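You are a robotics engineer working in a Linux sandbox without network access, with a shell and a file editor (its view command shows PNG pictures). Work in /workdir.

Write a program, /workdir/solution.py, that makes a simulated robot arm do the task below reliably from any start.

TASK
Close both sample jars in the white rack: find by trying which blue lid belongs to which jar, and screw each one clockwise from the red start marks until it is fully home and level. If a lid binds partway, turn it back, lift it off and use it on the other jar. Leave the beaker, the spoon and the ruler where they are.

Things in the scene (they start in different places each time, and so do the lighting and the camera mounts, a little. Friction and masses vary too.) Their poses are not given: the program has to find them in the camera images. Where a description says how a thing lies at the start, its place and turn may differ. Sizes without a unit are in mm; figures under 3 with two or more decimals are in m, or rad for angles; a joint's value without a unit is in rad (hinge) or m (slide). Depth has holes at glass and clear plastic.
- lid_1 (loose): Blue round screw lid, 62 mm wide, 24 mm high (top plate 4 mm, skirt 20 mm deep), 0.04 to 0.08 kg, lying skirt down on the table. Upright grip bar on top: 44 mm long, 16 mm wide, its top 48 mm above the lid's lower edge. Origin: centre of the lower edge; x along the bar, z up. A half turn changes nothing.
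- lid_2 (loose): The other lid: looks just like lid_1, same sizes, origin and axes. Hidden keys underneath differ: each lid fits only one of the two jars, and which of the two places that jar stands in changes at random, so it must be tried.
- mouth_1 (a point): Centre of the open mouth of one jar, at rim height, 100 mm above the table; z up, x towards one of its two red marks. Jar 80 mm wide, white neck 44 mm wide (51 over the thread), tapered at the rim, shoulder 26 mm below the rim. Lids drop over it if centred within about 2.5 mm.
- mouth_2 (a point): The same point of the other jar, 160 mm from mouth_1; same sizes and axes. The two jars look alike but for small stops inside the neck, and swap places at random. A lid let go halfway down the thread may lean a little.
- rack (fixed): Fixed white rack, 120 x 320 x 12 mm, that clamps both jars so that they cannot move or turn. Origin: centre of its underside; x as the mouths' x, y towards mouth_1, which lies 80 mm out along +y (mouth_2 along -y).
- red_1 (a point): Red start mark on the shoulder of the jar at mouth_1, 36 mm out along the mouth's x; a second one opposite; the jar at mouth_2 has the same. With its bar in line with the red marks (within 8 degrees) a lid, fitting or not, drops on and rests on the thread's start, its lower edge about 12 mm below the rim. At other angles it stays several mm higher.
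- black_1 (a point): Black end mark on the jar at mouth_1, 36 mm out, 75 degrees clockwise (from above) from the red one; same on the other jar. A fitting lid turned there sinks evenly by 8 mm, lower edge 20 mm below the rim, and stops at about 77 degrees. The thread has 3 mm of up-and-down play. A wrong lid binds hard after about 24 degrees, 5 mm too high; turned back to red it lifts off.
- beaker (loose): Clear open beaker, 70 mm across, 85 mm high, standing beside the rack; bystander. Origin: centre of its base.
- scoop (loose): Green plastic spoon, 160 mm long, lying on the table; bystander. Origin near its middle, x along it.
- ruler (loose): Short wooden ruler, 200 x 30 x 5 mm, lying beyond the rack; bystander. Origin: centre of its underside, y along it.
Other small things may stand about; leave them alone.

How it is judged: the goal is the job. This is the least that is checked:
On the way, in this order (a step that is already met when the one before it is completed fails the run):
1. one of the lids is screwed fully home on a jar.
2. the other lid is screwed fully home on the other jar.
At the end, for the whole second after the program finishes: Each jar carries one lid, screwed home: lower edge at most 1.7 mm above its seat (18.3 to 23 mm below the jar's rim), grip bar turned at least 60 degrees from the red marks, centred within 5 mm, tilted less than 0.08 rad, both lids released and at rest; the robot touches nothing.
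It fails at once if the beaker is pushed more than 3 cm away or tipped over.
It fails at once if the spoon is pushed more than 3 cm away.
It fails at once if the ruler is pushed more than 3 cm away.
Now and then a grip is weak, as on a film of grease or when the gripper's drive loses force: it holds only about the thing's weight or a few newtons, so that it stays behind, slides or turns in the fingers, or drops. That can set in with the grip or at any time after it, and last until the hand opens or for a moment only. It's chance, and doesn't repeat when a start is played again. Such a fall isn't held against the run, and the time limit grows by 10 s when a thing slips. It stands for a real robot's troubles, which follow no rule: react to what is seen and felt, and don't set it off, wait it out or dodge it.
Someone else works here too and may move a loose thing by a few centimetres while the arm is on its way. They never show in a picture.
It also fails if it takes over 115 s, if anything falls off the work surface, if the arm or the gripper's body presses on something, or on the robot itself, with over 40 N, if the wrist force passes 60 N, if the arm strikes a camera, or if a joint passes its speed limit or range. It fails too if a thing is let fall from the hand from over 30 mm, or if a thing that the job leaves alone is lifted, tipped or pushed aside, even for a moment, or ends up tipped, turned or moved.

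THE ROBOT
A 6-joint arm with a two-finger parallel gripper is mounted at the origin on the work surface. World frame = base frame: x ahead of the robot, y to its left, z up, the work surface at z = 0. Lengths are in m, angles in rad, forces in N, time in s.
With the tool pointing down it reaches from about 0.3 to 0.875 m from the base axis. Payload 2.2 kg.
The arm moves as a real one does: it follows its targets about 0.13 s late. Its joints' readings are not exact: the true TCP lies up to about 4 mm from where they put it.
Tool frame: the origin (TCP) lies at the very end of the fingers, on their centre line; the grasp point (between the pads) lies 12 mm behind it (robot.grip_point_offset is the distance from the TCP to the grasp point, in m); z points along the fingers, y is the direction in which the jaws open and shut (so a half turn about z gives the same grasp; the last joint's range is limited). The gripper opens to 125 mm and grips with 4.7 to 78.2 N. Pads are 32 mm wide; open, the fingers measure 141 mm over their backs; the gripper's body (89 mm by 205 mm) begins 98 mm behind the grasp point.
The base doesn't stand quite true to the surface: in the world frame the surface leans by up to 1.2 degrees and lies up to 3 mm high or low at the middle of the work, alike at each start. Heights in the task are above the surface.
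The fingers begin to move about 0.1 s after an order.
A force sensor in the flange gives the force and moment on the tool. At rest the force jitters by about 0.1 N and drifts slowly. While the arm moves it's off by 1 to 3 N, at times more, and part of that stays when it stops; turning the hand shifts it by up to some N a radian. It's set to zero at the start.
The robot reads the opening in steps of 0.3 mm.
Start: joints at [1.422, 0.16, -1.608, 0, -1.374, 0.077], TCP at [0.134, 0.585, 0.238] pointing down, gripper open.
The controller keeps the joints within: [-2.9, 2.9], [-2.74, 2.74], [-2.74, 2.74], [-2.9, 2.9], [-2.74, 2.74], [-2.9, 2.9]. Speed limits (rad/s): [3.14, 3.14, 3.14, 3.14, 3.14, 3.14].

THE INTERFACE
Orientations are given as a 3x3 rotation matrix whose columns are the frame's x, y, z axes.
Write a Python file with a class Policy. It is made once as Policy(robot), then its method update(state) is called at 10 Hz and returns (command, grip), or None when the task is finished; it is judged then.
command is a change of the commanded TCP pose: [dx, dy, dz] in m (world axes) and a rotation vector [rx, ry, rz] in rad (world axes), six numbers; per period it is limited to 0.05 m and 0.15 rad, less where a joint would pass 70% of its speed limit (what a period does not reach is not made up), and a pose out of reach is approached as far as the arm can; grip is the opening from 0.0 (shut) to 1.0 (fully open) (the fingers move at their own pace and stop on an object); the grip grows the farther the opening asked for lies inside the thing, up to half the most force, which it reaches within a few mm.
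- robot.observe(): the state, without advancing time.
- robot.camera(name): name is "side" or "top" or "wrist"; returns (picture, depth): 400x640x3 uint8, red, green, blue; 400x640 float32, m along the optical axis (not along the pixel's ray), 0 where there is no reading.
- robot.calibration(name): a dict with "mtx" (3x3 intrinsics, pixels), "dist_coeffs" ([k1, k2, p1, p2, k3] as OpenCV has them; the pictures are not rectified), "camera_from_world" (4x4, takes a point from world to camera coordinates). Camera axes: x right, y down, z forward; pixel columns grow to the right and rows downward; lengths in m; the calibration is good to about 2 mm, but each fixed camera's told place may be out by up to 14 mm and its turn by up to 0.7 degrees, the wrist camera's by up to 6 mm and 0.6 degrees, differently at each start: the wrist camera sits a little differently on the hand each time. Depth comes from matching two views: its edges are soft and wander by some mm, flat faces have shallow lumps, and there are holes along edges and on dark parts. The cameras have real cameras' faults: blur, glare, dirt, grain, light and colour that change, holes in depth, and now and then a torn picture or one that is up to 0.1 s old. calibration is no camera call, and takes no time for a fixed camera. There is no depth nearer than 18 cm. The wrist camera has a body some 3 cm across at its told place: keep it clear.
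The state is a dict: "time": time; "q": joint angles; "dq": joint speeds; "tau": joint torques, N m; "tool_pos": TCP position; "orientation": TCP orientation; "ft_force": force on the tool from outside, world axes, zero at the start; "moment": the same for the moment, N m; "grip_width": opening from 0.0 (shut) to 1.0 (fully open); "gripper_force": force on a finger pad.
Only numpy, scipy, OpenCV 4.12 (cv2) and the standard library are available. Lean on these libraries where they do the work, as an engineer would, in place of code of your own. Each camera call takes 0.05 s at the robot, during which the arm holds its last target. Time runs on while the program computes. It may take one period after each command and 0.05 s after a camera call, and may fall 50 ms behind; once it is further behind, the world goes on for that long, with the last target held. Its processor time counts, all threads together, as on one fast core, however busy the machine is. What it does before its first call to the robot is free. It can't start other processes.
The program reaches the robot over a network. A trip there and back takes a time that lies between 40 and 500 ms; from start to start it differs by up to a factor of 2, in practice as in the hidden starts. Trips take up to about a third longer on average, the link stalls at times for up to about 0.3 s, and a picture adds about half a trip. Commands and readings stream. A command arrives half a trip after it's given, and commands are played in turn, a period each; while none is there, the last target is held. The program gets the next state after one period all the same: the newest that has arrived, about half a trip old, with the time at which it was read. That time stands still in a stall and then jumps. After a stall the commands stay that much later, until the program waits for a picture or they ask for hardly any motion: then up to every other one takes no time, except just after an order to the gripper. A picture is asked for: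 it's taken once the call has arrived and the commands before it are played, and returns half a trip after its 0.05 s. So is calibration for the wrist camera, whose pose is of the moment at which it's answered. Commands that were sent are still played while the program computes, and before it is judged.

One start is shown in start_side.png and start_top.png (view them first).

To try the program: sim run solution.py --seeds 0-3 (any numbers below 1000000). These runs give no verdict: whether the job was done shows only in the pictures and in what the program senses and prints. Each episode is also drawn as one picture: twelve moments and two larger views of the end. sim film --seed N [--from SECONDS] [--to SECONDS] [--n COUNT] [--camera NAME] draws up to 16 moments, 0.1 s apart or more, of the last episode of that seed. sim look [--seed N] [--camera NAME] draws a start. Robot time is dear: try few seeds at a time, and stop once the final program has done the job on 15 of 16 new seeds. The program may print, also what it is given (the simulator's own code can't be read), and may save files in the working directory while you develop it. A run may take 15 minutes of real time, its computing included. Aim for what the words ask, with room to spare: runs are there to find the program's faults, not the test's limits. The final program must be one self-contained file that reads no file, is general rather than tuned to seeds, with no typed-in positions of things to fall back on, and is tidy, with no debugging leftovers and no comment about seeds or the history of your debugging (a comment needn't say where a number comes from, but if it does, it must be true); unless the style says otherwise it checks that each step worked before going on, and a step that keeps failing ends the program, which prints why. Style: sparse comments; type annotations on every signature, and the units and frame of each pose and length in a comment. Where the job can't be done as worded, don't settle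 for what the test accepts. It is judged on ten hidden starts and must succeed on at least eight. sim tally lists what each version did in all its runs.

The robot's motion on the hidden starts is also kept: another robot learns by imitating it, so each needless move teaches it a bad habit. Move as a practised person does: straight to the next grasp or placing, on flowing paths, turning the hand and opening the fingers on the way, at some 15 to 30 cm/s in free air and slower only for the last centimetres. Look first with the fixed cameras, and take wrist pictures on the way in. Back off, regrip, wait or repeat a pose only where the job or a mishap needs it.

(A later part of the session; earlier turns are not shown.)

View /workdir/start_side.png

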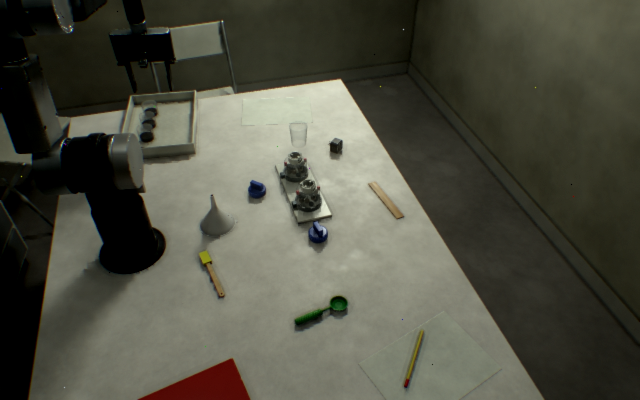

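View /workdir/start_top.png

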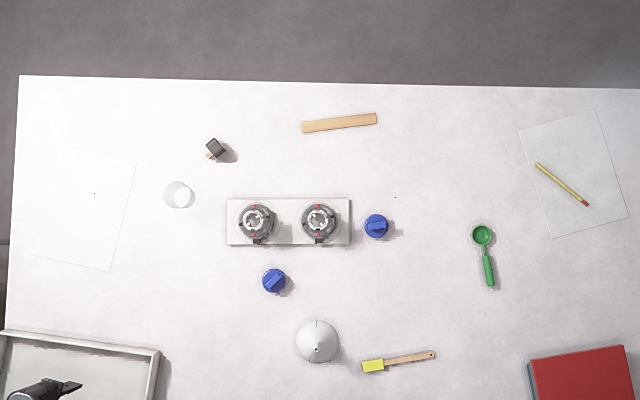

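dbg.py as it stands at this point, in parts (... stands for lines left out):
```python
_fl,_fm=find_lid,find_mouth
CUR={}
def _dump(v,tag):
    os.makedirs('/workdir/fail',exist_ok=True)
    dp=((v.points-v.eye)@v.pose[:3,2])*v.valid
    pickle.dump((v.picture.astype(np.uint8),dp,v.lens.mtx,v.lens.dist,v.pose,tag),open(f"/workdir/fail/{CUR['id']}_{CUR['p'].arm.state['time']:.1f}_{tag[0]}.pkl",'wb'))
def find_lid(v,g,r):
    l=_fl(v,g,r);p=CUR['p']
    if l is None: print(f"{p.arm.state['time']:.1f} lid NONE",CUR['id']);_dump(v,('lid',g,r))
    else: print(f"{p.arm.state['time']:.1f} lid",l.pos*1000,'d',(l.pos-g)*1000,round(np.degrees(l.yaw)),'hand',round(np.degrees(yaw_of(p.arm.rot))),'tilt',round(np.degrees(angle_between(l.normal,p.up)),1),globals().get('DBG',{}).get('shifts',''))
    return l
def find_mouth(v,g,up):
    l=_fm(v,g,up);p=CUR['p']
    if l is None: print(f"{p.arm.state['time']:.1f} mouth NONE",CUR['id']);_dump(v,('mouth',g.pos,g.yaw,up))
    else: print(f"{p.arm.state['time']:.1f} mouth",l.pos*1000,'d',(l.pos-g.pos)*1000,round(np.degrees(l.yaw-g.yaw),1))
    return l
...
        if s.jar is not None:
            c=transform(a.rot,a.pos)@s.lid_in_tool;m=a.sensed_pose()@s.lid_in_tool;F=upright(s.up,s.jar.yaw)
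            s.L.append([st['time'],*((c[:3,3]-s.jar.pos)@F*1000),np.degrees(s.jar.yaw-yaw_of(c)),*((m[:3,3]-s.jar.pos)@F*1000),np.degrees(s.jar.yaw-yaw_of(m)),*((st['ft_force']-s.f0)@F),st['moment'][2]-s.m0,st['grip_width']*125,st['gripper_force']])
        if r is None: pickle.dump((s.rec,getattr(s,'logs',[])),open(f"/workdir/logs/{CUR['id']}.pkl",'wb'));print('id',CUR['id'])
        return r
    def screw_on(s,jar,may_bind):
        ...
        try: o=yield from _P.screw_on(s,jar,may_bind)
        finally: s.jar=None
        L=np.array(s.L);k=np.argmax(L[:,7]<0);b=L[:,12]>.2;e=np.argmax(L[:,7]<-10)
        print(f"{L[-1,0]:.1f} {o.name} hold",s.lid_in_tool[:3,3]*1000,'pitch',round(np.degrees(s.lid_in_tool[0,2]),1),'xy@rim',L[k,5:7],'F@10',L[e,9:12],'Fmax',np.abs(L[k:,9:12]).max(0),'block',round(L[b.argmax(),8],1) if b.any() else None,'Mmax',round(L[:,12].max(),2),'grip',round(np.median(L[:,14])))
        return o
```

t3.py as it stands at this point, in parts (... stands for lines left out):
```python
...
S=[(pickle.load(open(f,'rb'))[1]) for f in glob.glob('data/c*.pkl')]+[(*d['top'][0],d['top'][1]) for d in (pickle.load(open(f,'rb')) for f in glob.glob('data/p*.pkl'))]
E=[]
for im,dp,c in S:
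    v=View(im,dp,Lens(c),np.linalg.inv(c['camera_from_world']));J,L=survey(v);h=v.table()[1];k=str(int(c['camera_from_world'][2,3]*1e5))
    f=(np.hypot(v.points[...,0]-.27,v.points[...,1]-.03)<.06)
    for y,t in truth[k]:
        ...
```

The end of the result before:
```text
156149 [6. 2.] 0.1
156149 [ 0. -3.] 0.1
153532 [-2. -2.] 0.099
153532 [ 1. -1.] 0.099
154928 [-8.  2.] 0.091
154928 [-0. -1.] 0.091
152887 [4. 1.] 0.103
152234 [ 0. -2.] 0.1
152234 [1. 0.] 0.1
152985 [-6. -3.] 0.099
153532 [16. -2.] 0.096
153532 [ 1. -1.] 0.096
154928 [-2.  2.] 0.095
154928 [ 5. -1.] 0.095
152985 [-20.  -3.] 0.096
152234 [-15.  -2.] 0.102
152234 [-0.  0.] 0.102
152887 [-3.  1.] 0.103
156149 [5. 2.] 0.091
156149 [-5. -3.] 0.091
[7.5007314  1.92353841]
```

```bash
cd /workdir; cat > solution.py <<'E'
"""Screws two keyed lids onto two jars, finding by trial which lid fits which jar.

Lengths are in m, angles in rad, forces in N and moments in N m. Poses are in the world frame
unless a comment says otherwise. A yaw is counter-clockwise from world x, seen from above;
a turn is clockwise from a jar's red marks.
"""
from __future__ import annotations

from collections.abc import Generator
from dataclasses import dataclass
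from enum import Enum, auto
from itertools import combinations
from typing import Any, TypeVar

import cv2
import numpy as np
from scipy import ndimage
from scipy.interpolate import BPoly
from scipy.optimize import least_squares
from scipy.spatial.distance import cdist
from scipy.spatial.transform import Rotation

Array = np.ndarray
T = TypeVar("T")
Steps = Generator[tuple[Array, float], None, T]
Z = np.array([0.0, 0.0, 1.0])

# Lid, m; heights above its lower edge.
LID_RADIUS = 0.031
PLATE_TOP = 0.024
BAR_TOP = 0.048
BAR_LENGTH = 0.044
BAR_WIDTH = 0.016
BLUE = 0.12  # least blueness of a lid's pixels

# Jars, m; heights above the table.
RIM_HEIGHT = 0.100
MARK_HEIGHT = 0.0755
MARK_RADIUS = 0.036
MARK_HALF_SIZE = (0.0035, 0.0025)
NECK_RADII = (0.0185, 0.0252)
JAR_SPACING = 0.160

# Thread: heights (m) of the lid's lower edge above the rim, and turns (rad).
THREAD_START = -0.012
HOME_HEIGHT = -0.020
BLACK_MARK = np.radians(75)
BIND_ZONE = np.radians([21, 35])
PAST_BIND = np.radians(31)
STOP_ZONE = np.radians([73, 81])
LEAST_TURN = np.radians(66)
BLOCKED_MOMENT = 0.45  # N m

# Gripper, m, tool frame.
FULL_OPENING = 0.125
PAD_FRONT = 0.016
GRASP_HEIGHT = 0.029  # of the TCP above a held lid's lower edge
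OPEN, SHUT = 0.42, 0.06  # shares of the full opening
FIRM_GRIP = 22.0  # N on a pad

PERIOD = 0.1  # s
SPEED, NEAR_SPEED, ENTRY_SPEED = 0.28, 0.07, 0.016  # m/s
ACCELERATION = 0.7  # m/s^2
TURN_RATE = 1.35  # rad/s
DESCENT_DRIFT = 0.001  # m by which the sinking hand runs outward of its target


class Failure(Exception):
    """A step that cannot be recovered."""


class Dropped(Exception):
    """The lid is not between the fingers."""


class Outcome(Enum):
    HOME = auto()
    BOUND = auto()
    JAMMED = auto()


@dataclass(eq=False)
class Place:
    """Origin of a lid or a jar's mouth (m, world) and the yaw of its x axis (rad)."""

    pos: Array
    yaw: float


@dataclass(eq=False)
class Lid(Place):
    """A lid as the wrist camera sees it, with the unit normal (world) of its top plate."""

    normal: Array


def heading(yaw: float) -> Array:
    """Horizontal unit vector (world) at a yaw."""
    return np.array([np.cos(yaw), np.sin(yaw), 0.0])


def bearing(vector: Array) -> float:
    return float(np.arctan2(vector[1], vector[0]))


def nearest_half_turn(yaw: float, reference: float) -> float:
    return float(yaw + np.pi * np.round((reference - yaw) / np.pi))


def angle_between(a: Array, b: Array) -> float:
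    return float(np.arccos(np.clip(a @ b, -1, 1)))


def transform(rot: Array, pos: Array) -> Array:
    """4x4 pose from a rotation matrix and a position (m), both in the same frame."""
    pose = np.eye(4)
    pose[:3, :3], pose[:3, 3] = rot, pos
    return pose


def upright(up: Array, yaw: float = 0.0) -> Array:
    """Rotation (world) with z along the unit vector up and x at the yaw."""
    return (Rotation.align_vectors([up], [Z])[0] * Rotation.from_euler("z", yaw)).as_matrix()


def hand_down(up: Array, yaw: float) -> Array:
    """Tool rotation (world) with the fingers pointing against up and x at the yaw."""
    return upright(up, yaw) @ np.diag([1.0, -1.0, -1.0])


def fit_plane(points: Array, plane: Array, tolerances: tuple[float, ...]) -> Array:
    """Refines [a, b, c] of z = a x + b y + c (m, world) on the points within each tolerance (m) in turn."""
    design = np.c_[points[:, :2], np.ones(len(points))]
    for tolerance in tolerances:
        near = np.abs(design @ plane - points[:, 2]) < tolerance
        plane = np.linalg.lstsq(design[near], points[near, 2], rcond=None)[0]
    return plane


def above_plane(points: Array, plane: Array) -> Array:
    """Heights (m) of points (m, world) over a plane."""
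    return points[..., 2] - plane[0] * points[..., 0] - plane[1] * points[..., 1] - plane[2]


def plane_normal(plane: Array) -> Array:
    normal = np.array([-plane[0], -plane[1], 1.0])
    return normal / np.linalg.norm(normal)


def outside_box(offsets: Array, yaw: float | Array, half_size: tuple[float, float]) -> Array:
    """Distance (m) by which 2D offsets (m) from a rectangle's centre lie outside it."""
    along = offsets[..., 0] * np.cos(yaw) + offsets[..., 1] * np.sin(yaw)
    across = offsets[..., 1] * np.cos(yaw) - offsets[..., 0] * np.sin(yaw)
    return np.hypot(np.maximum(np.abs(along) - half_size[0], 0), np.maximum(np.abs(across) - half_size[1], 0))


class Lens:
    """A camera's intrinsics, with the ray (camera frame, z = 1) of each pixel."""

    def __init__(self, calibration: dict[str, Array]) -> None:
        self.mtx, self.dist = calibration["mtx"], calibration["dist_coeffs"]
        x, y = cv2.initInverseRectificationMap(self.mtx, self.dist, None, np.eye(3), (640, 400), cv2.CV_32FC1)
        self.rays = np.dstack([x, y, np.ones_like(x)])


class View:
    """A picture as points (m) in the frame in which the camera's 4x4 pose is given."""

    def __init__(self, picture: Array, depth: Array, lens: Lens, pose: Array) -> None:
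        self.picture, self.lens, self.pose = picture.astype(np.float32), lens, pose
        self.eye = pose[:3, 3]
        self.rays = cv2.transform(lens.rays, pose[:3, :3])
        self.points = self.rays * depth[..., None] + self.eye.astype(np.float32)
        self.valid = depth > 0

    def brightness_at(self, points: Array) -> Array:
        local = (points.reshape(-1, 3) - self.eye) @ self.pose[:3, :3]
        pixels = cv2.projectPoints(local, np.zeros(3), np.zeros(3), self.lens.mtx, self.lens.dist)[0][:, 0]
        values = ndimage.map_coordinates(cv2.transform(self.picture, np.ones((1, 3))), pixels.T[::-1], order=1)
        return values.reshape(points.shape[:-1])

    def table(self) -> Array:
        """The table's plane (m, world)."""
        points = self.points[::5, ::5][self.valid[::5, ::5]]
        points = points[np.abs(points[:, 2]) < 0.06]
        if len(points) < 200:
            raise Failure("the table is not in view")
        return fit_plane(points, Z * np.median(points[:, 2]), (0.012, 0.007, 0.005, 0.004))

    def heights(self) -> Array:
        """Each pixel's height above the table (m), 0 without depth."""
        return above_plane(self.points, self.table().astype(np.float32)) * self.valid

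    def blueness(self) -> Array:
        """Per pixel: about 0 for grey and 0.3 to 1 for a lid, whatever the light's colour."""
        colour = cv2.GaussianBlur(self.picture, (0, 0), 0.8)
        colour /= np.median(colour[100:300:4, ::4].reshape(-1, 3), axis=0) + 1
        red, green, blue = cv2.split(colour)
        return (blue - np.maximum(red, green)) / ((red + green + blue) / 3 + 0.08)


def fingertip_error(view: View, opening: float) -> Array | None:
    """Where the open fingers seem to be less where they are (m); view and result in the tool frame."""
    points = view.points[view.valid & (np.abs(view.points[..., 2] + 0.02) < 0.009)]
    left, right = (points[np.abs(points[:, 1] - side * opening / 2) < 0.015] for side in (-1, 1))
    if min(len(left), len(right)) < 40:
        return None
    x = np.mean([np.percentile(left[:, 0], 92), np.percentile(right[:, 0], 60)]) - PAD_FRONT
    face = left[np.abs(left[:, 0] - x) < 0.011]
    if len(face) < 20:
        return None
    y = np.median(face[:, 1]) + opening / 2
    zs = np.arange(-0.012, 0.012, 0.00025)
    ends = []
    for side in (-1, 1):
        pad = np.broadcast_arrays(x + np.linspace(-0.008, 0.01, 20), y + side * opening / 2, zs[:, None])
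        profile = view.brightness_at(np.stack(pad, axis=-1)).mean(axis=1)
        ends.append(zs[np.argmax(ndimage.gaussian_filter1d(profile, 4, order=1))])
    error = np.array([x, y, np.mean(ends)])
    return error if np.abs(error).max() < 0.011 and np.ptp(ends) < 0.006 else None


def ring_scores(mask: Array, pixel: float) -> Array:
    """How much a mask (pixels of the given size, m) looks like a jar's neck around each pixel."""
    reach = np.arange(-round(0.034 / pixel), round(0.034 / pixel) + 1) * pixel
    radius = np.hypot(*np.meshgrid(reach, reach))
    ring = (radius > NECK_RADII[0]) & (radius < NECK_RADII[1])
    clear = (radius < 0.011) | ((radius > 0.028) & (radius < 0.034))
    return cv2.filter2D(mask.astype(np.float32), -1, ring / ring.sum() - clear / clear.sum())


def at_height(view: View, row: float, column: float, z: float) -> Array:
    """The point (m, world) on a pixel's ray at the height z (m)."""
    ray = view.rays[round(row), round(column)]
    return view.eye + ray * (z - view.eye[2]) / ray[2]


def survey_jars(view: View) -> list[Place]:
    """Rough places of both mouths in the top camera's picture, with x away from the robot."""
    height = view.heights()
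    scores = ring_scores((height > 0.082) & (height < 0.12), (view.eye[2] - RIM_HEIGHT) / view.lens.mtx[0, 0])
    peaks = np.argwhere((scores > 0.3) & (scores == ndimage.maximum_filter(scores, 15)))
    necks = [at_height(view, *peak, RIM_HEIGHT) for peak in sorted(peaks, key=lambda p: -scores[tuple(p)])]
    for a, b in combinations(necks, 2):
        if abs(np.linalg.norm(a - b) - JAR_SPACING) < 0.015:
            yaw = nearest_half_turn(bearing(a - b) + np.pi / 2, bearing(a + b))
            return [Place(a, yaw), Place(b, yaw)]
    return []


def survey_lids(view: View) -> list[Place]:
    """Rough places of the lids in the top camera's picture."""
    height, blue = view.heights(), view.blueness()
    pixel = view.eye[2] / view.lens.mtx[0, 0]
    solid = ndimage.binary_opening((blue > BLUE) & ((height > 0.008) | ~view.valid), iterations=2)
    count, labels, stats, centres = cv2.connectedComponentsWithStats(solid.astype(np.uint8))
    yaws = np.radians(np.arange(-90.0, 90.0, 3.0))
    patch = np.mgrid[-0.016:0.016:17j, -0.016:0.016:13j, 0.04:0.04:1j][..., 0].transpose(1, 2, 0)[..., [1, 0, 2]]
    patches = np.einsum("yij,abj->yabi", Rotation.from_euler("z", yaws).as_matrix(), patch)
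    lids = []
    for label in range(1, count):
        size = pixel * stats[label, [cv2.CC_STAT_WIDTH, cv2.CC_STAT_HEIGHT]]
        if size.min() < 0.04 or size.max() > 0.085:
            continue
        mask = labels == label
        if not 0.02 < np.percentile(height[mask], 90) < 0.065:
            continue
        pos = at_height(view, *centres[label][::-1], PLATE_TOP) - PLATE_TOP * Z
        # Averaged along the bar, its edges stay sharp.
        sharpness = np.sum(np.diff(view.brightness_at(pos + patches).mean(axis=2)) ** 2, axis=1)
        lids.append((np.median(blue[mask]), Place(pos, float(yaws[sharpness.argmax()]))))
    return [lid for _, lid in sorted(lids, key=lambda item: -item[0])[:2]]


def find_mouth(view: View, guess: Place, up: Array) -> Place | None:
    """The open jar within a few cm of the guess, from its neck and marks in a wrist picture."""
    height, frame = view.heights(), upright(up)
    neck = (view.points[(height > 0.086) & (height < 0.106)] - guess.pos) @ frame
    marks = (view.points[np.abs(height - MARK_HEIGHT) < 0.004] - guess.pos) @ frame
    edges = np.linspace(-0.08, 0.08, 81)
    scores = ring_scores(np.histogram2d(*neck[:, :2].T, bins=(edges, edges))[0] > 2, 0.002)
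    centre = edges[list(np.unravel_index(scores.argmax(), scores.shape))] + 0.001
    neck = neck[np.abs(np.linalg.norm(neck[:, :2] - centre, axis=1) - np.mean(NECK_RADII)) < 0.006]
    marks = marks[np.abs(np.linalg.norm(marks[:, :2] - centre, axis=1) - MARK_RADIUS) < 0.006]
    if scores.max() < 0.4 or len(marks) < 60:
        return None

    def misfit(p: Array) -> Array:
        radius = np.linalg.norm(neck[:, :2] - p[:2], axis=1)
        off_marks = [outside_box(marks[:, :2] - p[:2] - MARK_RADIUS * heading(yaw)[:2], yaw, MARK_HALF_SIZE)
                     for yaw in p[2] - np.array([0, BLACK_MARK, np.pi, np.pi + BLACK_MARK])]
        return np.r_[radius - np.clip(radius, *NECK_RADII), np.min(off_marks, axis=0)]

    fit = least_squares(misfit, [*centre, guess.yaw], loss="cauchy", f_scale=0.001, x_scale=[1, 1, 30], max_nfev=25)
    if np.mean(fit.fun[len(neck):] < 0.001) < 0.75:
        return None
    rim = np.mean([np.percentile(neck[:, 2], 90) + 0.0005, np.median(marks[:, 2]) + RIM_HEIGHT - MARK_HEIGHT])
    return Place(guess.pos + frame @ [*fit.x[:2], rim], float(fit.x[2]))


def blue_things(view: View) -> list[Array]:
    """Rough origins (m, world) of all lids in a wrist picture, however they lie."""
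    labels = cv2.connectedComponents(((view.blueness() > 2 * BLUE) & view.valid).astype(np.uint8))[1]
    large = np.flatnonzero(np.bincount(labels.ravel()) > 300)
    return [np.median(view.points[labels == label], axis=0) - PLATE_TOP * Z for label in large if label]


def lid_pixels(view: View, guess: Array, reach: float) -> Array | None:
    """Mask of the blue thing within reach (m) of a guessed lid origin (m, world)."""
    blue = view.blueness()
    offset = view.points - np.float32(guess + PLATE_TOP * Z)
    near = (np.hypot(offset[..., 0], offset[..., 1]) < reach + LID_RADIUS) & (np.abs(offset[..., 2]) < 0.045)
    core = near & view.valid & (blue > BLUE)
    if core.sum() < 300:
        return None
    level = max(0.4 * np.median(blue[core]), BLUE)
    labels = cv2.connectedComponents(((blue > level) & (near | ~view.valid)).astype(np.uint8))[1]
    return labels == 1 + np.bincount(labels[core], minlength=2)[1:].argmax()


def top_plate(points: Array) -> Array:
    """Plane (m, world) of the top plate among a lid's points: the largest flat face, unless that is the bar's."""
    corners = points[np.random.default_rng(0).integers(len(points), size=(150, 3))].astype(float)
    planes = (np.linalg.pinv(np.dstack([corners[..., :2], np.ones((150, 3))])) @ corners[..., 2:])[..., 0]
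    support = np.sum(np.abs(above_plane(points[::4, None], planes.T)) < 0.001, axis=0)
    plane = planes[np.argmax(support * (np.hypot(planes[:, 0], planes[:, 1]) < 0.6))]
    lower = plane - Z * (BAR_TOP - PLATE_TOP) / plane_normal(plane)[2]
    if np.mean(np.abs(above_plane(points, lower)) < 0.003) > 0.12:
        plane = lower
    return fit_plane(points, plane, (0.003, 0.0015, 0.001, 0.001))


def skirt_centre(view: View, mask: Array, origin: Array, frame: Array) -> Array | None:
    """Centre (m) of the skirt that the mask's outline grazes, in a frame whose origin lies on the top plate."""
    outline = np.vstack(cv2.findContours(mask.astype(np.uint8), cv2.RETR_EXTERNAL, cv2.CHAIN_APPROX_NONE)[0])[:, 0]
    eye, rays = (view.eye - origin) @ frame, view.rays[outline[:, 1], outline[:, 0]] @ frame
    slopes = rays[:, :2] / -rays[:, 2:]
    top, skirt = eye[:2] + slopes * eye[2], slopes * PLATE_TOP

    def distances(centre: Array) -> Array:
        share = np.clip(np.sum((centre - top) * skirt, axis=-1) / (np.sum(skirt ** 2, axis=-1) + 1e-12), 0, 1)
        return np.linalg.norm(top + share[..., None] * skirt - centre, axis=-1)

    grid = np.mgrid[-0.027:0.028:0.003, -0.027:0.028:0.003].reshape(2, -1).T
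    gaps = distances(grid[:, None]) - (LID_RADIUS - 0.001)
    start = grid[np.argmax(np.sum(np.abs(gaps) < 0.002, axis=1) - np.sum(gaps > 0.004, axis=1))]
    fit = least_squares(lambda p: distances(p[:2]) - p[2], [*start, LID_RADIUS], loss="cauchy", f_scale=0.0005)
    on_circle = top[np.abs(fit.fun) < 0.001] - fit.x[:2]
    sectors = np.unique(np.arctan2(on_circle[:, 1], on_circle[:, 0]) // np.radians(10))
    return fit.x[:2] if 0.027 < fit.x[2] < 0.033 and len(sectors) >= 14 else None


def find_lid(view: View, guess: Array, reach: float) -> Lid | None:
    """The upright lid within reach (m) of a guessed origin (m, world) in a wrist picture; it may be held."""
    mask = lid_pixels(view, guess, reach)
    if mask is None or np.sum(mask & view.valid) < 300:
        return None
    points = view.points[mask & view.valid]
    plane = top_plate(points)
    plate = points[np.abs(above_plane(points, plane)) < 0.001]
    if len(plate) < 0.15 * len(points):
        return None
    origin, frame = plate.mean(axis=0), upright(plane_normal(plane))
    centre = skirt_centre(view, mask, origin, frame)
    if centre is None:
        return None

    around = (cv2.dilate(mask.astype(np.uint8), np.ones((7, 7))) > 0) & view.valid
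    local = (view.points[around] - origin) @ frame
    flat, level = local[:, :2] - centre, local[:, 2] + PLATE_TOP
    radius = np.linalg.norm(flat, axis=1)
    bar = flat[(np.abs(level - BAR_TOP) < 0.004) & (radius < 0.025) & mask[around]]
    if len(bar) < 40:
        return None
    yaws = np.radians(np.arange(-90.0, 90.0))
    yaw = yaws[np.argmin(np.sum(outside_box(bar, yaws[:, None], (BAR_LENGTH / 2, 0.3 * BAR_WIDTH)) ** 2, axis=1))]

    # The skirt looks pale where it faces the camera, so the depth of the walls corrects that direction.
    to_eye = ((view.eye - origin) @ frame)[:2] - centre
    axis = heading(nearest_half_turn(yaw, bearing(to_eye)))[:2]
    along, across = flat @ axis, flat @ [-axis[1], axis[0]]
    skirt = (np.abs(level - 0.014) < 0.006) & (along > 0.8 * radius) & (np.abs(radius - LID_RADIUS) < 0.004)
    bar_end = (np.abs(level - 0.036) < 0.006) & (along > 0.017) & (np.abs(across) < 0.005)
    walls = radius[skirt] - LID_RADIUS, along[bar_end] - BAR_LENGTH / 2
    shifts = [np.median(wall) for wall in walls if len(wall) > 25]
    if shifts and to_eye @ axis > 0.045:
        centre = centre + np.mean(shifts) * axis
    return Lid(origin + frame @ [*centre, -PLATE_TOP], float(yaw), frame[:, 2])


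def arc(start: Array, goal: Array, leave: Array, arrive: Array, obstacles: Array) -> Array:
    """Points (m, world) of the flattest curve that clears the obstacle points and any unseen glassware.

    It starts straight along the vector leave and ends straight against the vector arrive; either may be zero.
    """
    first, last = start + leave, goal + arrive
    span, level = np.linalg.norm(last - first), (last - first) * [0.3, 0.3, 0]
    out = Z * max(0.2 * span, 0.7 * (last - first)[2]) if leave.any() else level
    back = Z * max(0.1 * span, 0.7 * (first - last)[2]) if arrive.any() else -level
    for lift in np.arange(0, 0.2, 0.01):
        controls = np.array([first, first + out + lift * Z, last + back + lift * Z, last])
        curve = BPoly(controls[:, None], [0, 1])(np.linspace(0, 1, 60))
        to_ends = cdist(curve[:, :2], [first[:2], last[:2]])
        glass = np.minimum(0.1, np.min([first[2], last[2]] + 1.2 * to_ends, axis=1))
        seen = np.max((cdist(curve[:, :2], obstacles[:, :2]) < 0.05) * (obstacles[:, 2] + 0.01), axis=1)
        if np.all((curve[:, 2] > np.maximum(glass, seen)) | (to_ends.min(axis=1) < 0.02)):
            break
    path = np.vstack([np.linspace(start, first, 12), curve, np.linspace(last, goal, 12)])
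    return path[np.r_[True, np.linalg.norm(np.diff(path, axis=0), axis=1) > 1e-7]]


class Arm:
    """The commanded TCP pose (m, world), the newest readings, and smooth moves."""

    def __init__(self, state: dict[str, Any]) -> None:
        self.state = state
        self.pos, self.rot = state["tool_pos"].copy(), state["orientation"].copy()
        self.grip = 1.0

    def sensed_pose(self) -> Array:
        """The TCP's 4x4 pose (m, world) by the joints' readings."""
        return transform(self.state["orientation"], self.state["tool_pos"])

    def opening(self) -> float:
        """Gap between the pads (m)."""
        return self.state["grip_width"] * FULL_OPENING

    def check_grip(self) -> None:
        if self.grip == SHUT and self.opening() < BAR_WIDTH - 0.004:
            raise Dropped

    def step(self, pos: Array, rot: Array) -> Steps[None]:
        """One period towards a TCP pose (m, world)."""
        command = np.r_[pos - self.pos, Rotation.from_matrix(rot @ self.rot.T).as_rotvec()]
        self.pos, self.rot = pos, rot
        yield command, self.grip
        self.check_grip()

    def hold(self, periods: int) -> Steps[None]:
        for _ in range(periods):
            yield from self.step(self.pos, self.rot)

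    def follow(self, path: Array, rot: Array, leave: float, arrive: float, end_speed: float) -> Steps[None]:
        """Runs along TCP points (m, world), turning to rot on the way but not within leave and arrive (m)."""
        along = np.r_[0, np.cumsum(np.linalg.norm(np.diff(path, axis=0), axis=1))]
        start, turn = self.rot, Rotation.from_matrix(rot @ self.rot.T).as_rotvec()
        free = along[-1] - leave - arrive
        weight = np.clip(np.minimum(along - leave, along[-1] - arrive - along) / (0.12 * free), 0, 1)
        share = np.r_[0, np.cumsum(np.diff(along) * (weight[1:] + weight[:-1]) / 2)]
        top_speed = min(SPEED, TURN_RATE * share[-1] / (np.linalg.norm(turn) + 1e-6))
        share /= share[-1]

        bend = np.linalg.norm(np.gradient(np.gradient(path, along, axis=0), along, axis=0), axis=1)
        limit = np.minimum(np.sqrt(ACCELERATION / (bend + 1e-6)), top_speed)
        near = (along < 0.6 * leave) | (along > along[-1] - 0.6 * arrive)
        limit[near] = np.minimum(limit[near], NEAR_SPEED)
        limit[0], limit[-1] = 0.0, end_speed
        speed = np.sqrt(np.min(limit ** 2 + 2 * ACCELERATION * np.abs(along - along[:, None]), axis=1))
        times = np.r_[0, np.cumsum(2 * np.diff(along) / (speed[1:] + speed[:-1]))]
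        for t in np.linspace(0, times[-1], int(np.ceil(times[-1] / PERIOD)) + 1)[1:]:
            pos = np.array([np.interp(t, times, column) for column in path.T])
            yield from self.step(pos, Rotation.from_rotvec(turn * np.interp(t, times, share)).as_matrix() @ start)

    def grips_firmly(self) -> bool:
        return self.opening() < BAR_WIDTH + 0.003 and self.state["gripper_force"] > FIRM_GRIP

    def squeeze(self) -> Steps[None]:
        """Shuts the fingers on the bar, and once more if the grip feels weak."""
        for retry in (False, True):
            if retry:
                print("The grip feels weak; gripping again.")
                yield from self.release()
            self.grip = SHUT
            periods_on_bar = 0
            for _ in range(25):
                yield from self.hold(1)
                if self.grips_firmly():
                    return
                periods_on_bar += self.opening() < BAR_WIDTH + 0.003
                if periods_on_bar > 5:
                    break
            if not periods_on_bar:
                raise Dropped

    def release(self) -> Steps[None]:
        self.grip = OPEN
        for _ in range(25):
            yield from self.hold(1)
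            if self.opening() > 0.9 * OPEN * FULL_OPENING:
                return
        raise Failure("the fingers do not open")


class Thread:
    """Guides the held lid on one jar by feel.

    Readings come late, so a target never runs far past a place where the lid may be stopped.
    """

    def __init__(self, arm: Arm, jar: Place, up: Array, lid_in_tool: Array, turn: float = 0.0) -> None:
        self.arm, self.jar, self.up, self.turn = arm, jar, up, turn
        self.lid_in_tool = lid_in_tool  # 4x4, m
        self.force_zero, self.moment_zero = arm.state["ft_force"], arm.state["moment"]
        self.give = -DESCENT_DRIFT * heading(bearing(jar.pos))  # added to every target, m, world

    def tool_pose(self, height: float) -> tuple[Array, Array]:
        """TCP position (m, world) and rotation with the lid at a height (m) over the rim."""
        lid = transform(upright(self.up, self.jar.yaw - self.turn), self.jar.pos + height * self.up + self.give)
        tool = lid @ np.linalg.inv(self.lid_in_tool)
        return tool[:3, 3], tool[:3, :3]

    def feel(self) -> tuple[float, float, float]:
        """Gives way to the jar; returns the lid's height over the rim (m), its turn and the upward force (N)."""
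        force = self.arm.state["ft_force"] - self.force_zero
        self.give = np.clip(self.give + 2e-5 * (force - np.clip(force, -7, 7)), -0.004, 0.004)
        lid = self.arm.sensed_pose() @ self.lid_in_tool
        turn = nearest_half_turn(self.jar.yaw - bearing(lid[:3, 0]), BLACK_MARK / 2)
        return (lid[:3, 3] - self.jar.pos) @ self.up, turn, force @ self.up

    def step_to(self, turn: float) -> Steps[None]:
        """One period along the helix, whose end presses the lid on its seat."""
        self.turn = turn
        share = np.clip(turn / BLACK_MARK, 0, 1)
        height = THREAD_START + share * (HOME_HEIGHT - THREAD_START) - 0.001 * share ** 4
        yield from self.arm.step(*self.tool_pose(height))

    def enter(self, height: float) -> Steps[bool]:
        """Lowers the lid from a height over the rim (m) to the thread's start; False if it catches."""
        for _ in range(40):
            felt_height, _, push = self.feel()
            if push > 15 and felt_height > THREAD_START + 0.003:
                break
            if height <= THREAD_START:
                return True
            height = max(height - ENTRY_SPEED * PERIOD, min(felt_height, 0.0) - 0.007, THREAD_START)
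            yield from self.arm.step(*self.tool_pose(height))
        return False

    def tighten(self, may_bind: bool) -> Steps[Outcome]:
        """Turns the lid until it stops, slowly where a stop is to be expected."""
        rate, gap = 0.0, self.arm.opening()
        for _ in range(90):
            _, felt_turn, push = self.feel()
            moment = (self.arm.state["moment"] - self.moment_zero) @ self.up
            # A weak grip is prised open before the moment builds up.
            blocked = moment > BLOCKED_MOMENT or self.arm.opening() > gap + 0.001
            if felt_turn > LEAST_TURN and (blocked or felt_turn > STOP_ZONE[1] - 0.015):
                return Outcome.HOME
            if blocked and BIND_ZONE[0] - 0.08 < felt_turn < BIND_ZONE[1] + 0.1:
                return Outcome.BOUND
            if blocked or abs(push) > 22:
                break
            slow, end = BIND_ZONE if may_bind and felt_turn < PAST_BIND else STOP_ZONE
            rate = min(rate + 0.3, 0.9, np.sqrt(0.3 ** 2 + 3 * max(slow - self.turn - rate * PERIOD, 0)))
            yield from self.step_to(max(self.turn, min(self.turn + rate * PERIOD, end)))
        return Outcome.JAMMED

    def turn_back(self) -> Steps[None]:
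        """Turns the lid back to the red marks, ready to be lifted."""
        start = self.turn
        for phase in np.linspace(0, np.pi, int(4 + start / 0.12))[1:]:
            yield from self.step_to(start * (1 + np.cos(phase)) / 2)
        if not self.arm.grips_firmly():
            print("The grip feels weak; gripping again.")
            yield from self.arm.release()
            yield from self.arm.squeeze()


class Policy:
    def __init__(self, robot: Any) -> None:
        self.robot = robot
        self.arm: Arm
        self.lens: Lens
        self.mount = np.eye(4)  # wrist camera in the tool frame, m
        self.up = Z  # the table's normal, world
        self.clutter = np.empty((0, 3))  # points on tall things, m, world
        self.jars: list[Place] = []
        self.closed: list[Place] = []
        self.lids: list[Place] = []  # those not yet screwed on
        self.rack_measured = False
        self.steps: Steps[None] | None = None

    def update(self, state: dict[str, Any]) -> tuple[Array, float] | None:
        if self.steps is None:
            self.arm, self.steps = Arm(state), self.run()
        self.arm.state = state
        try:
            return next(self.steps, None)
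        except Failure as reason:
            print(f"Stopped: {reason}.")
            return None

    def run(self) -> Steps[None]:
        self.look_from_above()
        self.calibrate_wrist()
        while self.lids:
            lid = self.nearest(self.lids)
            self.closed.append((yield from self.use_lid(lid)))
            self.lids.remove(lid)
        yield from self.travel(self.arm.pos + 0.06 * self.up, self.arm.rot, leave=0.022)
        print("Both jars are closed.")

    def use_lid(self, lid: Place) -> Steps[Place]:
        """Tries the lid on the open jars, and returns the one that it closes."""
        untried: list[Place] = []
        for _ in range(7):
            untried = untried or [jar for jar in self.jars if jar not in self.closed]
            try:
                thread = None
                if self.arm.grip != SHUT:
                    yield from self.pick(lid)
                    thread = self.thread_under(lid, untried)
                thread = thread or (yield from self.set_on(self.nearest(untried)))
                if thread is None:
                    print("The lid caught on the neck; lining up again.")
                    continue
                outcome = yield from thread.tighten(may_bind=untried != [thread.jar])
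                if outcome is Outcome.HOME:
                    if (yield from self.let_go_and_check(thread.jar)):
                        return thread.jar
                    print("The lid does not look home; starting it again.")
                    yield from self.arm.squeeze()
                elif outcome is Outcome.BOUND:
                    print("The lid binds; it belongs to the other jar.")
                    untried = [jar for jar in untried if jar is not thread.jar]
                else:
                    print("The lid jammed; starting it again.")
                yield from thread.turn_back()
            except Dropped:
                print("The lid is not in the fingers; picking it up again.")
                self.note_drop(lid)
        raise Failure("the lid would not go home on a jar")

    def nearest(self, places: list[Place]) -> Place:
        return min(places, key=lambda place: np.linalg.norm((place.pos - self.arm.pos)[:2]))

    def look_from_above(self) -> None:
        calibration = self.robot.calibration("top")
        lens, pose = Lens(calibration), np.linalg.inv(calibration["camera_from_world"])
        for _ in range(8):
            view = View(*self.robot.camera("top"), lens, pose)
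            self.jars, self.lids = self.jars or survey_jars(view), survey_lids(view)
            if len(self.jars) == len(self.lids) == 2:
                height = view.heights()
                tall = ndimage.binary_opening((height > 0.06) & (height < 0.18))
                self.clutter = np.c_[view.points[tall][:, :2], height[tall]][::4]
                self.up = plane_normal(view.table())
                return
        raise Failure(f"the top camera shows {len(self.jars)} jars and {len(self.lids)} lids")

    def calibrate_wrist(self) -> None:
        """Corrects the wrist camera's told place by where it sees the fingertips."""
        calibration = self.robot.calibration("wrist")
        self.lens = Lens(calibration)
        self.mount = np.linalg.inv(calibration["camera_from_world"] @ self.arm.sensed_pose())
        for _ in range(8):
            error = fingertip_error(View(*self.robot.camera("wrist"), self.lens, self.mount), self.arm.opening())
            if error is not None:
                self.mount[:3, 3] -= error
                return
        raise Failure("the wrist camera does not show the fingertips")

    def wrist_view(self, settle: int = 2) -> Steps[View]:
        """A wrist picture in the world frame, after some periods for the arm to catch up."""
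        yield from self.arm.hold(settle)
        picture, depth = self.robot.camera("wrist")
        self.arm.state = self.robot.observe()
        self.arm.check_grip()
        return View(picture, depth, self.lens, self.arm.sensed_pose() @ self.mount)

    def shift_survey(self, error: Array) -> None:
        """Moves all that the top camera found by its error (m, world) at one place."""
        shift = error * [1, 1, 0]
        self.clutter = self.clutter + shift
        for place in self.jars + self.lids:
            place.pos = place.pos + shift

    def obstacles(self) -> Array:
        """Points (m, world) on top of everything tall."""
        circle = np.array([heading(yaw) for yaw in np.linspace(0, 2 * np.pi, 24)])
        points = [self.clutter]
        for jar in self.jars:
            top = HOME_HEIGHT + BAR_TOP if jar in self.closed else 0.0
            points.append(jar.pos + 0.03 * circle + top * Z)
            points.append(jar.pos + 0.04 * circle + (MARK_HEIGHT - RIM_HEIGHT) * Z)
        return np.vstack(points)

    def cleared(self, pos: Array) -> Array:
        """A point (m, world), raised if need be to clear everything around it."""
        points = self.obstacles()
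        top = np.max(points[:, 2] * (np.linalg.norm(points[:, :2] - pos[:2], axis=1) < 0.06))
        return np.r_[pos[:2], max(pos[2], top + 0.015)]

    def travel(self, pos: Array, rot: Array, leave: float = 0.0, arrive: float = 0.0,
               end_speed: float = 0.0) -> Steps[None]:
        """Arcs to a TCP pose (m, world), straight along the fingers for leave and arrive (m) at the ends."""
        if not 0.27 < np.linalg.norm(pos[:2]) < 0.875:
            raise Failure("the next place is out of reach")
        if np.linalg.norm(pos - self.arm.pos) < 0.001:
            return
        hang = GRASP_HEIGHT * Z * (self.arm.grip == SHUT)
        path = arc(self.arm.pos - hang, pos - hang, -leave * self.arm.rot[:, 2], -arrive * rot[:, 2], self.obstacles())
        yield from self.arm.follow(path + hang, rot, leave, arrive, end_speed)

    def grasp_yaw(self, lid: Place) -> float:
        """Of the two grasps on the bar, the one with least turning from here to the jars."""
        yaws = nearest_half_turn(lid.yaw, bearing(lid.pos)) + np.array([-np.pi, 0, np.pi])
        yaws = yaws[np.abs(yaws - bearing(lid.pos)) < 2.0]
        turning = np.abs(yaws - bearing(self.arm.rot[:, 0])) + 1.6 * np.abs(yaws - self.jars[0].yaw)
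        return float(yaws[turning.argmin()])

    def strays(self, view: View, lid: Place) -> list[Array]:
        """Origins (m, world) of the blue things in view that are not the other lid."""
        others = [jar.pos + HOME_HEIGHT * Z for jar in self.closed] + [o.pos for o in self.lids if o is not lid]
        return [pos for pos in blue_things(view) if all(np.linalg.norm(pos - other) > 0.05 for other in others)]

    def pick(self, lid: Place) -> Steps[None]:
        """Looks at the lid on the way in, from higher up if it is not there, and grasps its bar."""
        self.arm.grip = OPEN
        yaw = self.grasp_yaw(lid)
        at_bar = any(np.linalg.norm(self.arm.pos - place.pos) < 0.05 for place in self.jars + [lid])
        height = 0.09
        for attempt in range(6):
            pos = self.cleared(lid.pos - 0.4 * height * heading(yaw) + height * Z)
            yield from self.travel(pos, hand_down(self.up, yaw), leave=0.022 if at_bar and not attempt else 0.0)
            view = yield from self.wrist_view()
            seen = find_lid(view, lid.pos, 0.06) if height < 0.15 else None
            if seen is not None:
                break
            strays = self.strays(view, lid)
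            lid.pos = min(strays, key=lambda p: np.linalg.norm(p - lid.pos), default=lid.pos)
            height = 0.1 + 0.005 * attempt if strays else min(height + 0.12, 0.35)
        else:
            raise Failure("a lid is out of sight or does not lie bar up")
        if not self.rack_measured and np.linalg.norm(seen.pos - lid.pos) < 0.032:
            self.shift_survey(seen.pos - lid.pos)
            self.up = self.up + plane_normal(view.table())
            self.up = self.up / np.linalg.norm(self.up)
        lid.pos, lid.yaw = seen.pos, seen.yaw
        off_plan = abs(nearest_half_turn(seen.yaw, yaw) - yaw) > 0.3
        lid.yaw = self.grasp_yaw(lid) if off_plan else nearest_half_turn(seen.yaw, yaw)
        normal = seen.normal if angle_between(seen.normal, self.up) > 0.07 else self.up
        yield from self.travel(lid.pos + GRASP_HEIGHT * normal, hand_down(normal, lid.yaw), arrive=0.022)
        yield from self.arm.squeeze()

    def note_drop(self, lid: Place) -> None:
        """Opens the fingers and guesses that the lid lies below where they lost it."""
        self.arm.grip = OPEN
        tool, jar = self.arm.sensed_pose(), self.nearest(self.jars)
        on_jar = np.linalg.norm((tool[:3, 3] - jar.pos)[:2]) < 0.04
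        lid.pos = np.r_[tool[:2, 3], jar.pos[2] - (0.0 if on_jar else RIM_HEIGHT)]
        lid.yaw = bearing(tool[:3, 0])

    def thread_under(self, lid: Place, untried: list[Place]) -> Thread | None:
        """The thread on which a regrasped lid already sits, unless it is to be lifted off."""
        jar = self.nearest(self.jars)
        turn = nearest_half_turn(jar.yaw - lid.yaw, BLACK_MARK / 2)
        if np.linalg.norm((lid.pos - jar.pos)[:2]) > 0.006 or (lid.pos - jar.pos)[2] > THREAD_START + 0.002:
            return None
        if jar not in untried and turn < 0.1:
            return None
        lid_pose = transform(upright(self.up, jar.yaw - turn), lid.pos)
        return Thread(self.arm, jar, self.up, np.linalg.inv(transform(self.arm.rot, self.arm.pos)) @ lid_pose, turn)

    def line_up(self, jar: Place) -> Steps[Array]:
        """Carries the lid to just short of the jar, measures both, and returns the lid's 4x4 pose (m) in the tool."""
        away = self.arm.pos - jar.pos
        side = np.arctan2(away @ heading(jar.yaw - np.pi / 2), -away @ heading(jar.yaw))
        side = np.clip(side, -1.0, 1.0) if np.linalg.norm(away[:2]) > 0.03 else 0.0
        for attempt in range(5):
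            pos = jar.pos - (0.08 + 0.008 * attempt) * heading(jar.yaw + side / (1 + attempt)) + 0.022 * Z
            yield from self.travel(self.cleared(pos) + GRASP_HEIGHT * Z, hand_down(self.up, jar.yaw),
                                   leave=0.0 if attempt else 0.018)
            view = yield from self.wrist_view()
            tool = self.arm.sensed_pose()
            mouth = find_mouth(view, jar, self.up)
            held = find_lid(view, tool[:3, 3] - GRASP_HEIGHT * self.up, 0.025)
            if mouth is not None and held is not None and abs((held.pos - tool[:3, 3]) @ tool[:3, 1]) < 0.004:
                break
        else:
            raise Failure("the jar and the held lid cannot both be made out")
        if not self.rack_measured:
            self.shift_survey(mouth.pos - jar.pos)
            self.rack_measured = True
        jar.pos, jar.yaw = mouth.pos, mouth.yaw
        # The pads centre and square the bar: the lid can only pitch, and a sideways offset is half error.
        pitch = np.arcsin((held.normal - plane_normal(view.table()) + self.up) @ tool[:3, 0])
        offset = (held.pos - tool[:3, 3]) @ tool[:3, :3] * [1, 0.5, 1]
        return transform(Rotation.from_euler("yx", [pitch, np.pi]).as_matrix(), offset)

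    def set_on(self, jar: Place) -> Steps[Thread | None]:
        """Sets the held lid on the start of the jar's thread; None if it catches on the way down."""
        lid_in_tool = yield from self.line_up(jar)
        thread = Thread(self.arm, jar, self.up, lid_in_tool)
        height = 0.003
        yield from self.travel(*thread.tool_pose(height), arrive=0.004, end_speed=2 * ENTRY_SPEED)
        return thread if (yield from thread.enter(height)) else None

    def let_go_and_check(self, jar: Place) -> Steps[bool]:
        """Opens the fingers and looks whether the lid sits home and level."""
        self.arm.grip = OPEN
        for settle in (3, 1, 1):
            view = yield from self.wrist_view(settle)
            lid = find_lid(view, jar.pos + HOME_HEIGHT * self.up, 0.02)
            if lid is None or self.arm.opening() < 2 * BAR_WIDTH:
                continue
            height = np.mean([(lid.pos - jar.pos) @ self.up, above_plane(lid.pos, view.table()) - RIM_HEIGHT])
            turned = nearest_half_turn(jar.yaw - lid.yaw, BLACK_MARK) > LEAST_TURN
            if height < HOME_HEIGHT + 0.0015 and turned and angle_between(lid.normal, self.up) < 0.06:
                return True
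        return False
E
cat > dbg.py <<'E'

import pickle, os
np.set_printoptions(suppress=True,precision=1)
_P=Policy
_fl,_fm,_fe=find_lid,find_mouth,fingertip_error
CUR={}
def _dump(v,tag):
    os.makedirs('/workdir/fail',exist_ok=True)
    dp=((v.points-v.eye)@v.pose[:3,2])*v.valid
    pickle.dump((v.picture.astype(np.uint8),dp,v.lens.mtx,v.lens.dist,v.pose,tag),open(f"/workdir/fail/{CUR['id']}_{CUR['p'].arm.state['time']:.1f}_{tag[0]}.pkl",'wb'))
def fingertip_error(v,o):
    e=_fe(v,o)
    if e is None: print('fingers NONE');_dump(v,('fing',o))
    return e
def find_lid(v,g,r):
    l=_fl(v,g,r);p=CUR['p']
    if l is None: print(f"{p.arm.state['time']:.1f} lid NONE",CUR['id']);_dump(v,('lid',g,r))
    elif r!=.025: print(f"{p.arm.state['time']:.1f} lid",l.pos*1000,'d',(l.pos-g)*1000,'h',round(above_plane(l.pos,v.table())*1000,1),'dyaw',round(np.degrees(nearest_half_turn(l.yaw-bearing(p.arm.rot[:,0]),0))),'tilt',round(np.degrees(angle_between(l.normal,p.up)),1))
    return l
def find_mouth(v,g,up):
    l=_fm(v,g,up);p=CUR['p']
    if l is None: print(f"{p.arm.state['time']:.1f} mouth NONE",CUR['id']);_dump(v,('mouth',g.pos,g.yaw,up))
    return l
_T=Thread
class Thread(_T):
    def __init__(s,*a):
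        _T.__init__(s,*a);s.L=[];CUR['t']=s
    def tighten(s,may_bind):
        o=yield from _T.tighten(s,may_bind)
        L=np.array(s.L);k=np.argmax(L[:,3]<0);b=L[:,8]>.25;e=np.argmax(L[:,3]<-10)
        print(f"{L[-1,0]:.1f} {o.name} hold",s.lid_in_tool[:3,3]*1000,'pitch',round(np.degrees(s.lid_in_tool[0,2]),1),'xy@rim',L[k,1:3],'F@10',L[e,5:8],'Fmax',np.abs(L[k:,5:8]).max(0),'block',round(L[b.argmax(),4],1) if b.any() else None,'grip',round(np.median(L[:,10])))
        return o
class Policy(_P):
    def update(s,st):
        if 'p' not in CUR: CUR['p']=s;CUR['id']=int(s.robot.calibration('top')['camera_from_world'][2,3]*1e6);s.rec=[]
        t=CUR.get('t')
        if t:
            m=transform(st['orientation'],st['tool_pos'])@t.lid_in_tool;F=upright(s.up,t.jar.yaw)
            t.L.append([st['time'],*((m[:3,3]-t.jar.pos)@F*1000),np.degrees(t.jar.yaw-bearing(m[:3,0])),*((st['ft_force']-t.force_zero)@F),st['moment'][2]-t.moment_zero[2],st['grip_width']*125,st['gripper_force']])
        r=_P.update(s,st);a=s.arm
        s.rec.append([st['time'],*a.pos,bearing(a.rot[:,0]),*st['tool_pos'],*st['ft_force'],st['moment'][2],st['grip_width']*125,st['gripper_force']])
        if r is None: pickle.dump((s.rec,[0,[0]]),open(f"/workdir/logs/{CUR['id']}.pkl",'wb'));print('id',CUR['id'])
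        return r
E
sed -i 's/J,L=survey(v);h=v.table()\[1\]/L=survey_lids(v);h=v.heights();assert len(survey_jars(v))==2/; /I=v.sample/d' t3.py; python3 t3.py | tail -1
cat solution.py dbg.py > dev.py; sim run dev.py --seeds 4-11 | grep -v drawn
```

```text
[1.92353841]
seed 4: ran (33.6 s, 0.17 s of it while the program computed)
  peaks (forces smoothed over 0.04 s; joint_speed as a share of its limit): {'wrist_N': 22.46, 'joint_speed': 0.49}
  printed:
    3.1 lid [393.3 266.5  -1.3] d [  2.2 -11.5  -1.3] h 0.0 dyaw 3 tilt 0.2
    10.0 BOUND hold [-1.9 -0.6 29.1] pitch 0.8 xy@rim [0.3 0.2] F@10 [ 0.1 -0.4 -0. ] Fmax [1.1 0.9 5.9] block 27.5 grip 39
    The lid binds; it belongs to the other jar.
    16.6 HOME hold [-1.9 -0.7 29.2] pitch 0.6 xy@rim [0.2 0.5] F@10 [-0.5 -1.   0.1] Fmax [2.9 1.5 9.9] block 79.0 grip 39
    17.2 lid [ 539.8 -143.7   80.1] d [ 1.1 -1.4 -0.2] h 80.3 dyaw -8 tilt 0.2
    19.2 lid [ 391.5 -203.5   -2.3] d [-0.7 -5.6 -2.3] h 0.0 dyaw 1 tilt 0.3
    24.8 JAMMED hold [-2.  -0.6 29.5] pitch 0.7 xy@rim [ 0.3 -0.1] F@10 [0.7 0.  0.2] Fmax [ 4.1  0.7 22.5] block None grip 39
    The lid jammed; starting it again.
    30.8 HOME hold [-2.  -0.7 35.6] pitch 0.5 xy@rim [0.  0.4] F@10 [-0.7 -0.1  0.2] Fmax [3.2 2.1 6.7] block 79.1 grip 39
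    31.4 lid [573.4  13.7  81.4] d [ 2.1 -0.9  0. ] h 80.1 dyaw 0 tilt 0.5
    Both jars are closed.
    id 1529855
seed 5: ran (33.57 s, 0.12 s of it while the program computed)
  peaks (forces smoothed over 0.04 s; joint_speed as a share of its limit): {'wrist_N': 11.05, 'joint_speed': 0.38}
  printed:
    3.9 lid [351.  310.8  -3.3] d [ 0.8  2.3 -3.3] h 0.1 dyaw 2 tilt 0.4
    11.6 BOUND hold [-2.2 -0.2 29.1] pitch 1.0 xy@rim [0.1 0. ] F@10 [ 0.5 -0.1  0.6] Fmax [2.1 1.2 7.2] block 27.6 grip 39
    The lid binds; it belongs to the other jar.
    18.8 HOME hold [-2.7 -0.3 29.1] pitch 0.9 xy@rim [ 0. -0.] F@10 [0.1 0.4 0.6] Fmax [ 2.9  3.7 11. ] block 78.5 grip 39
    19.7 lid [622.5 -16.7  81.1] d [0.8 0.  0.4] h 80.5 dyaw -1 tilt 0.4
    21.8 lid [ 500.  -131.9   -1.5] d [ 3.  -8.3 -1.5] h 0.1 dyaw 0 tilt 0.3
    30.4 HOME hold [-0.3 -0.3 29.5] pitch 0.6 xy@rim [ 0.4 -0.1] F@10 [ 0.1 -0.3  0. ] Fmax [ 5.1  3.4 10.6] block 77.8 grip 39
    31.3 lid [639.9 142.4  82.1] d [-0.1  0.2  0.3] h 80.6 dyaw -2 tilt 0.4
    Both jars are closed.
    id 1528874
seed 6: ran (26.69 s, 0.12 s of it while the program computed)
  peaks (forces smoothed over 0.04 s; joint_speed as a share of its limit): {'wrist_N': 6.17, 'joint_speed': 0.44}
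  printed:
    3.7 lid [421.7 287.4  -0.5] d [ 6.3  9.7 -0.5] h -0.0 dyaw 0 tilt 0.4
    12.9 HOME hold [-0.5 -0.5 29.8] pitch -0.1 xy@rim [0.  0.3] F@10 [ 0.8 -0.4 -0.2] Fmax [4.7 5.6 6.4] block 77.2 grip 39
    13.7 lid [660.1  70.7  83.2] d [-0.2 -1.3  0.1] h 80.2 dyaw 1 tilt 0.5
    16.0 lid [531.4 -13.8  -1.1] d [-2.8 -1.9 -1.1] h -0.1 dyaw 2 tilt 0.1
    23.7 HOME hold [-0.6 -0.5 27.7] pitch 0.3 xy@rim [-0.   0.1] F@10 [ 0.5 -0.7  0.6] Fmax [4.5 4.6 3. ] block 77.7 grip 17
    24.4 lid [650.3 -89.3  82.7] d [0.4 0.1 0.6] h 80.2 dyaw 2 tilt 0.4
    Both jars are closed.
    id 1539122
seed 7: ran (33.51 s, 0.12 s of it while the program computed)
  peaks (forces smoothed over 0.04 s; joint_speed as a share of its limit): {'wrist_N': 7.5, 'joint_speed': 0.45}
  printed:
    4.2 lid [453.2 230.7  -0.1] d [ 1.4  6.3 -0.1] h -0.0 dyaw 4 tilt 0.9
    11.0 BOUND hold [ 0.1 -0.7 29.4] pitch 0.3 xy@rim [ 0.1 -0.3] F@10 [ 0.3 -0.8  0.5] Fmax [0.9 1.2 2.2] block 27.2 grip 39
    The lid binds; it belongs to the other jar.
    18.0 HOME hold [ 0.2 -0.5 29.4] pitch 0.1 xy@rim [0.2 0.2] F@10 [-0.8  0.3 -0.5] Fmax [5.9 1.2 8.1] block 78.7 grip 39
    18.8 lid [612.8  90.1  82.8] d [ 0.5 -0.3  0.9] h 80.2 dyaw 4 tilt 0.6
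    21.4 lid [ 485.4 -233.5   -0.3] d [-5.6 -4.6 -0.3] h 0.0 dyaw 0 tilt 0.3
    30.4 HOME hold [ 0.3 -0.7 29.6] pitch 0.0 xy@rim [ 0.2 -0.2] F@10 [-0.   0.7  0.3] Fmax [4.7 0.8 5.9] block 78.1 grip 39
    31.2 lid [634.3 248.9  83.4] d [-0.  -0.1  0.5] h 80.2 dyaw 6 tilt 0.6
    Both jars are closed.
    id 1513488
seed 8: ran (29.17 s, 0.27 s of it while the program computed)
  peaks (forces smoothed over 0.04 s; joint_speed as a share of its limit): {'wrist_N': 7.73, 'joint_speed': 0.48}; upsets: ['lid_1 was moved 16 mm at 3.1 s']
  printed:
    3.9 lid [345.2 315.1  -0.2] d [10.9 22.8 -0.2] h -0.1 dyaw -3 tilt 0.6
    13.5 HOME hold [-0.2 -0.7 29.4] pitch 0.2 xy@rim [ 0.3 -0.2] F@10 [1.  0.2 0.7] Fmax [6.7 3.7 1.1] block 78.0 grip 39
    14.3 lid [599.6 237.   84.6] d [ 1.5 -0.3 -0.7] h 79.7 dyaw 3 tilt 0.9
    17.6 lid [ 573.2 -221.8    2.6] d [ 4.  -3.8  2.6] h -0.3 dyaw 0 tilt 0.6
    26.0 HOME hold [-1.7 -0.7 29.8] pitch 0.4 xy@rim [ 0.3 -0.1] F@10 [0.5 1.1 0.9] Fmax [4.5 4.9 8. ] block 76.8 grip 39
    26.8 lid [622.8  77.5  84.5] d [0.5 0.6 0.5] h 79.6 dyaw -2 tilt 0.8
    Both jars are closed.
    id 1546899
seed 9: ran (27.75 s, 0.12 s of it while the program computed)
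  peaks (forces smoothed over 0.04 s; joint_speed as a share of its limit): {'wrist_N': 7.65, 'joint_speed': 0.53}; upsets: ['lid_1 was moved 22 mm at 3.2 s']
  printed:
    4.2 lid [414.8 238.3  -1.3] d [-31.5 -13.7  -1.3] h 0.1 dyaw 4 tilt 0.4
    13.4 HOME hold [-0.8 -0.1 29.8] pitch 0.2 xy@rim [0.6 0.3] F@10 [-0.8 -0.2  1.1] Fmax [8.  2.1 6.9] block 77.3 grip 39
    14.2 lid [578.  -37.1  80.9] d [-0.6  0.4 -0.2] h 80.5 dyaw 2 tilt 0.3
    16.9 lid [ 481.9 -231.2   -2.6] d [-0.2 -5.3 -2.6] h 0.0 dyaw -1 tilt 0.4
    24.6 HOME hold [-1.9 -0.3 28.8] pitch 0.4 xy@rim [0.2 0.2] F@10 [ 0.6 -0.   0. ] Fmax [5.4 3.2 4.7] block 77.4 grip 39
    25.4 lid [ 599.7 -197.2   80.8] d [-0.6  0.4 -0.6] h 80.5 dyaw 1 tilt 0.2
    Both jars are closed.
    id 1539486
seed 10: ran (33.28 s, 0.2 s of it while the program computed)
  peaks (forces smoothed over 0.04 s; joint_speed as a share of its limit): {'wrist_N': 11.14, 'joint_speed': 0.49}
  printed:
    4.0 lid [541.1 262.5   1.6] d [ 2.8 -5.9  1.6] h 0.0 dyaw -2 tilt 0.7
    11.3 BOUND hold [-1.5 -0.5 30. ] pitch 0.8 xy@rim [0.3 0.3] F@10 [-1.  -0.7  0.8] Fmax [1.6 2.  9.2] block 27.5 grip 39
    The lid binds; it belongs to the other jar.
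    18.2 HOME hold [-1.8 -0.4 30. ] pitch 0.7 xy@rim [0.2 0.4] F@10 [-0.4 -0.9  0. ] Fmax [ 1.9  2.1 11. ] block 78.3 grip 39
    18.9 lid [ 537.  -148.    80.5] d [ 0.2 -0.9  0.2] h 80.3 dyaw 2 tilt 0.5
    21.9 lid [ 366.3 -263.7   -3.2] d [-3.  -5.7 -3.2] h -0.0 dyaw 1 tilt 0.5
    30.3 HOME hold [-0.8 -0.6 29. ] pitch 0.8 xy@rim [ 0.3 -0.1] F@10 [1.1 1.  0.2] Fmax [2.9 1.4 8. ] block 78.2 grip 39
    31.1 lid [565.3   9.8  81.7] d [ 0.3  0.1 -0.3] h 80.1 dyaw 3 tilt 0.7
    Both jars are closed.
    id 1564738
seed 11: ran (26.27 s, 0.06 s of it while the program computed)
  peaks (forces smoothed over 0.04 s; joint_speed as a share of its limit): {'wrist_N': 5.98, 'joint_speed': 0.43}
  printed:
    3.7 lid [440.  190.3  -1.1] d [25.4  3.1 -1.1] h 0.1 dyaw 2 tilt 1.6
    13.3 HOME hold [-0.5 -0.3 30.2] pitch 0.0 xy@rim [0.3 0.4] F@10 [-0.   0.5  0.6] Fmax [2.2 2.9 3.8] block 79.0 grip 39
    13.9 lid [582.4 -38.8  80.8] d [ 0.9  0.6 -0. ] h 80.5 dyaw 0 tilt 0.7
    16.1 lid [450.2 -13.4  -3. ] d [-0.6  0.7 -3. ] h -0.0 dyaw 2 tilt 0.5
    23.4 HOME hold [-0.7 -0.1 28.8] pitch 0.2 xy@rim [0.1 0.4] F@10 [ 0.6 -0.3 -0.6] Fmax [2.4 2.7 1.6] block 77.8 grip 39
    24.1 lid [ 544.4 -194.4   79.9] d [ 0.6  0.7 -0.4] h 80.5 dyaw 4 tilt 0.8
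    Both jars are closed.
    id 1552102
8 run
```

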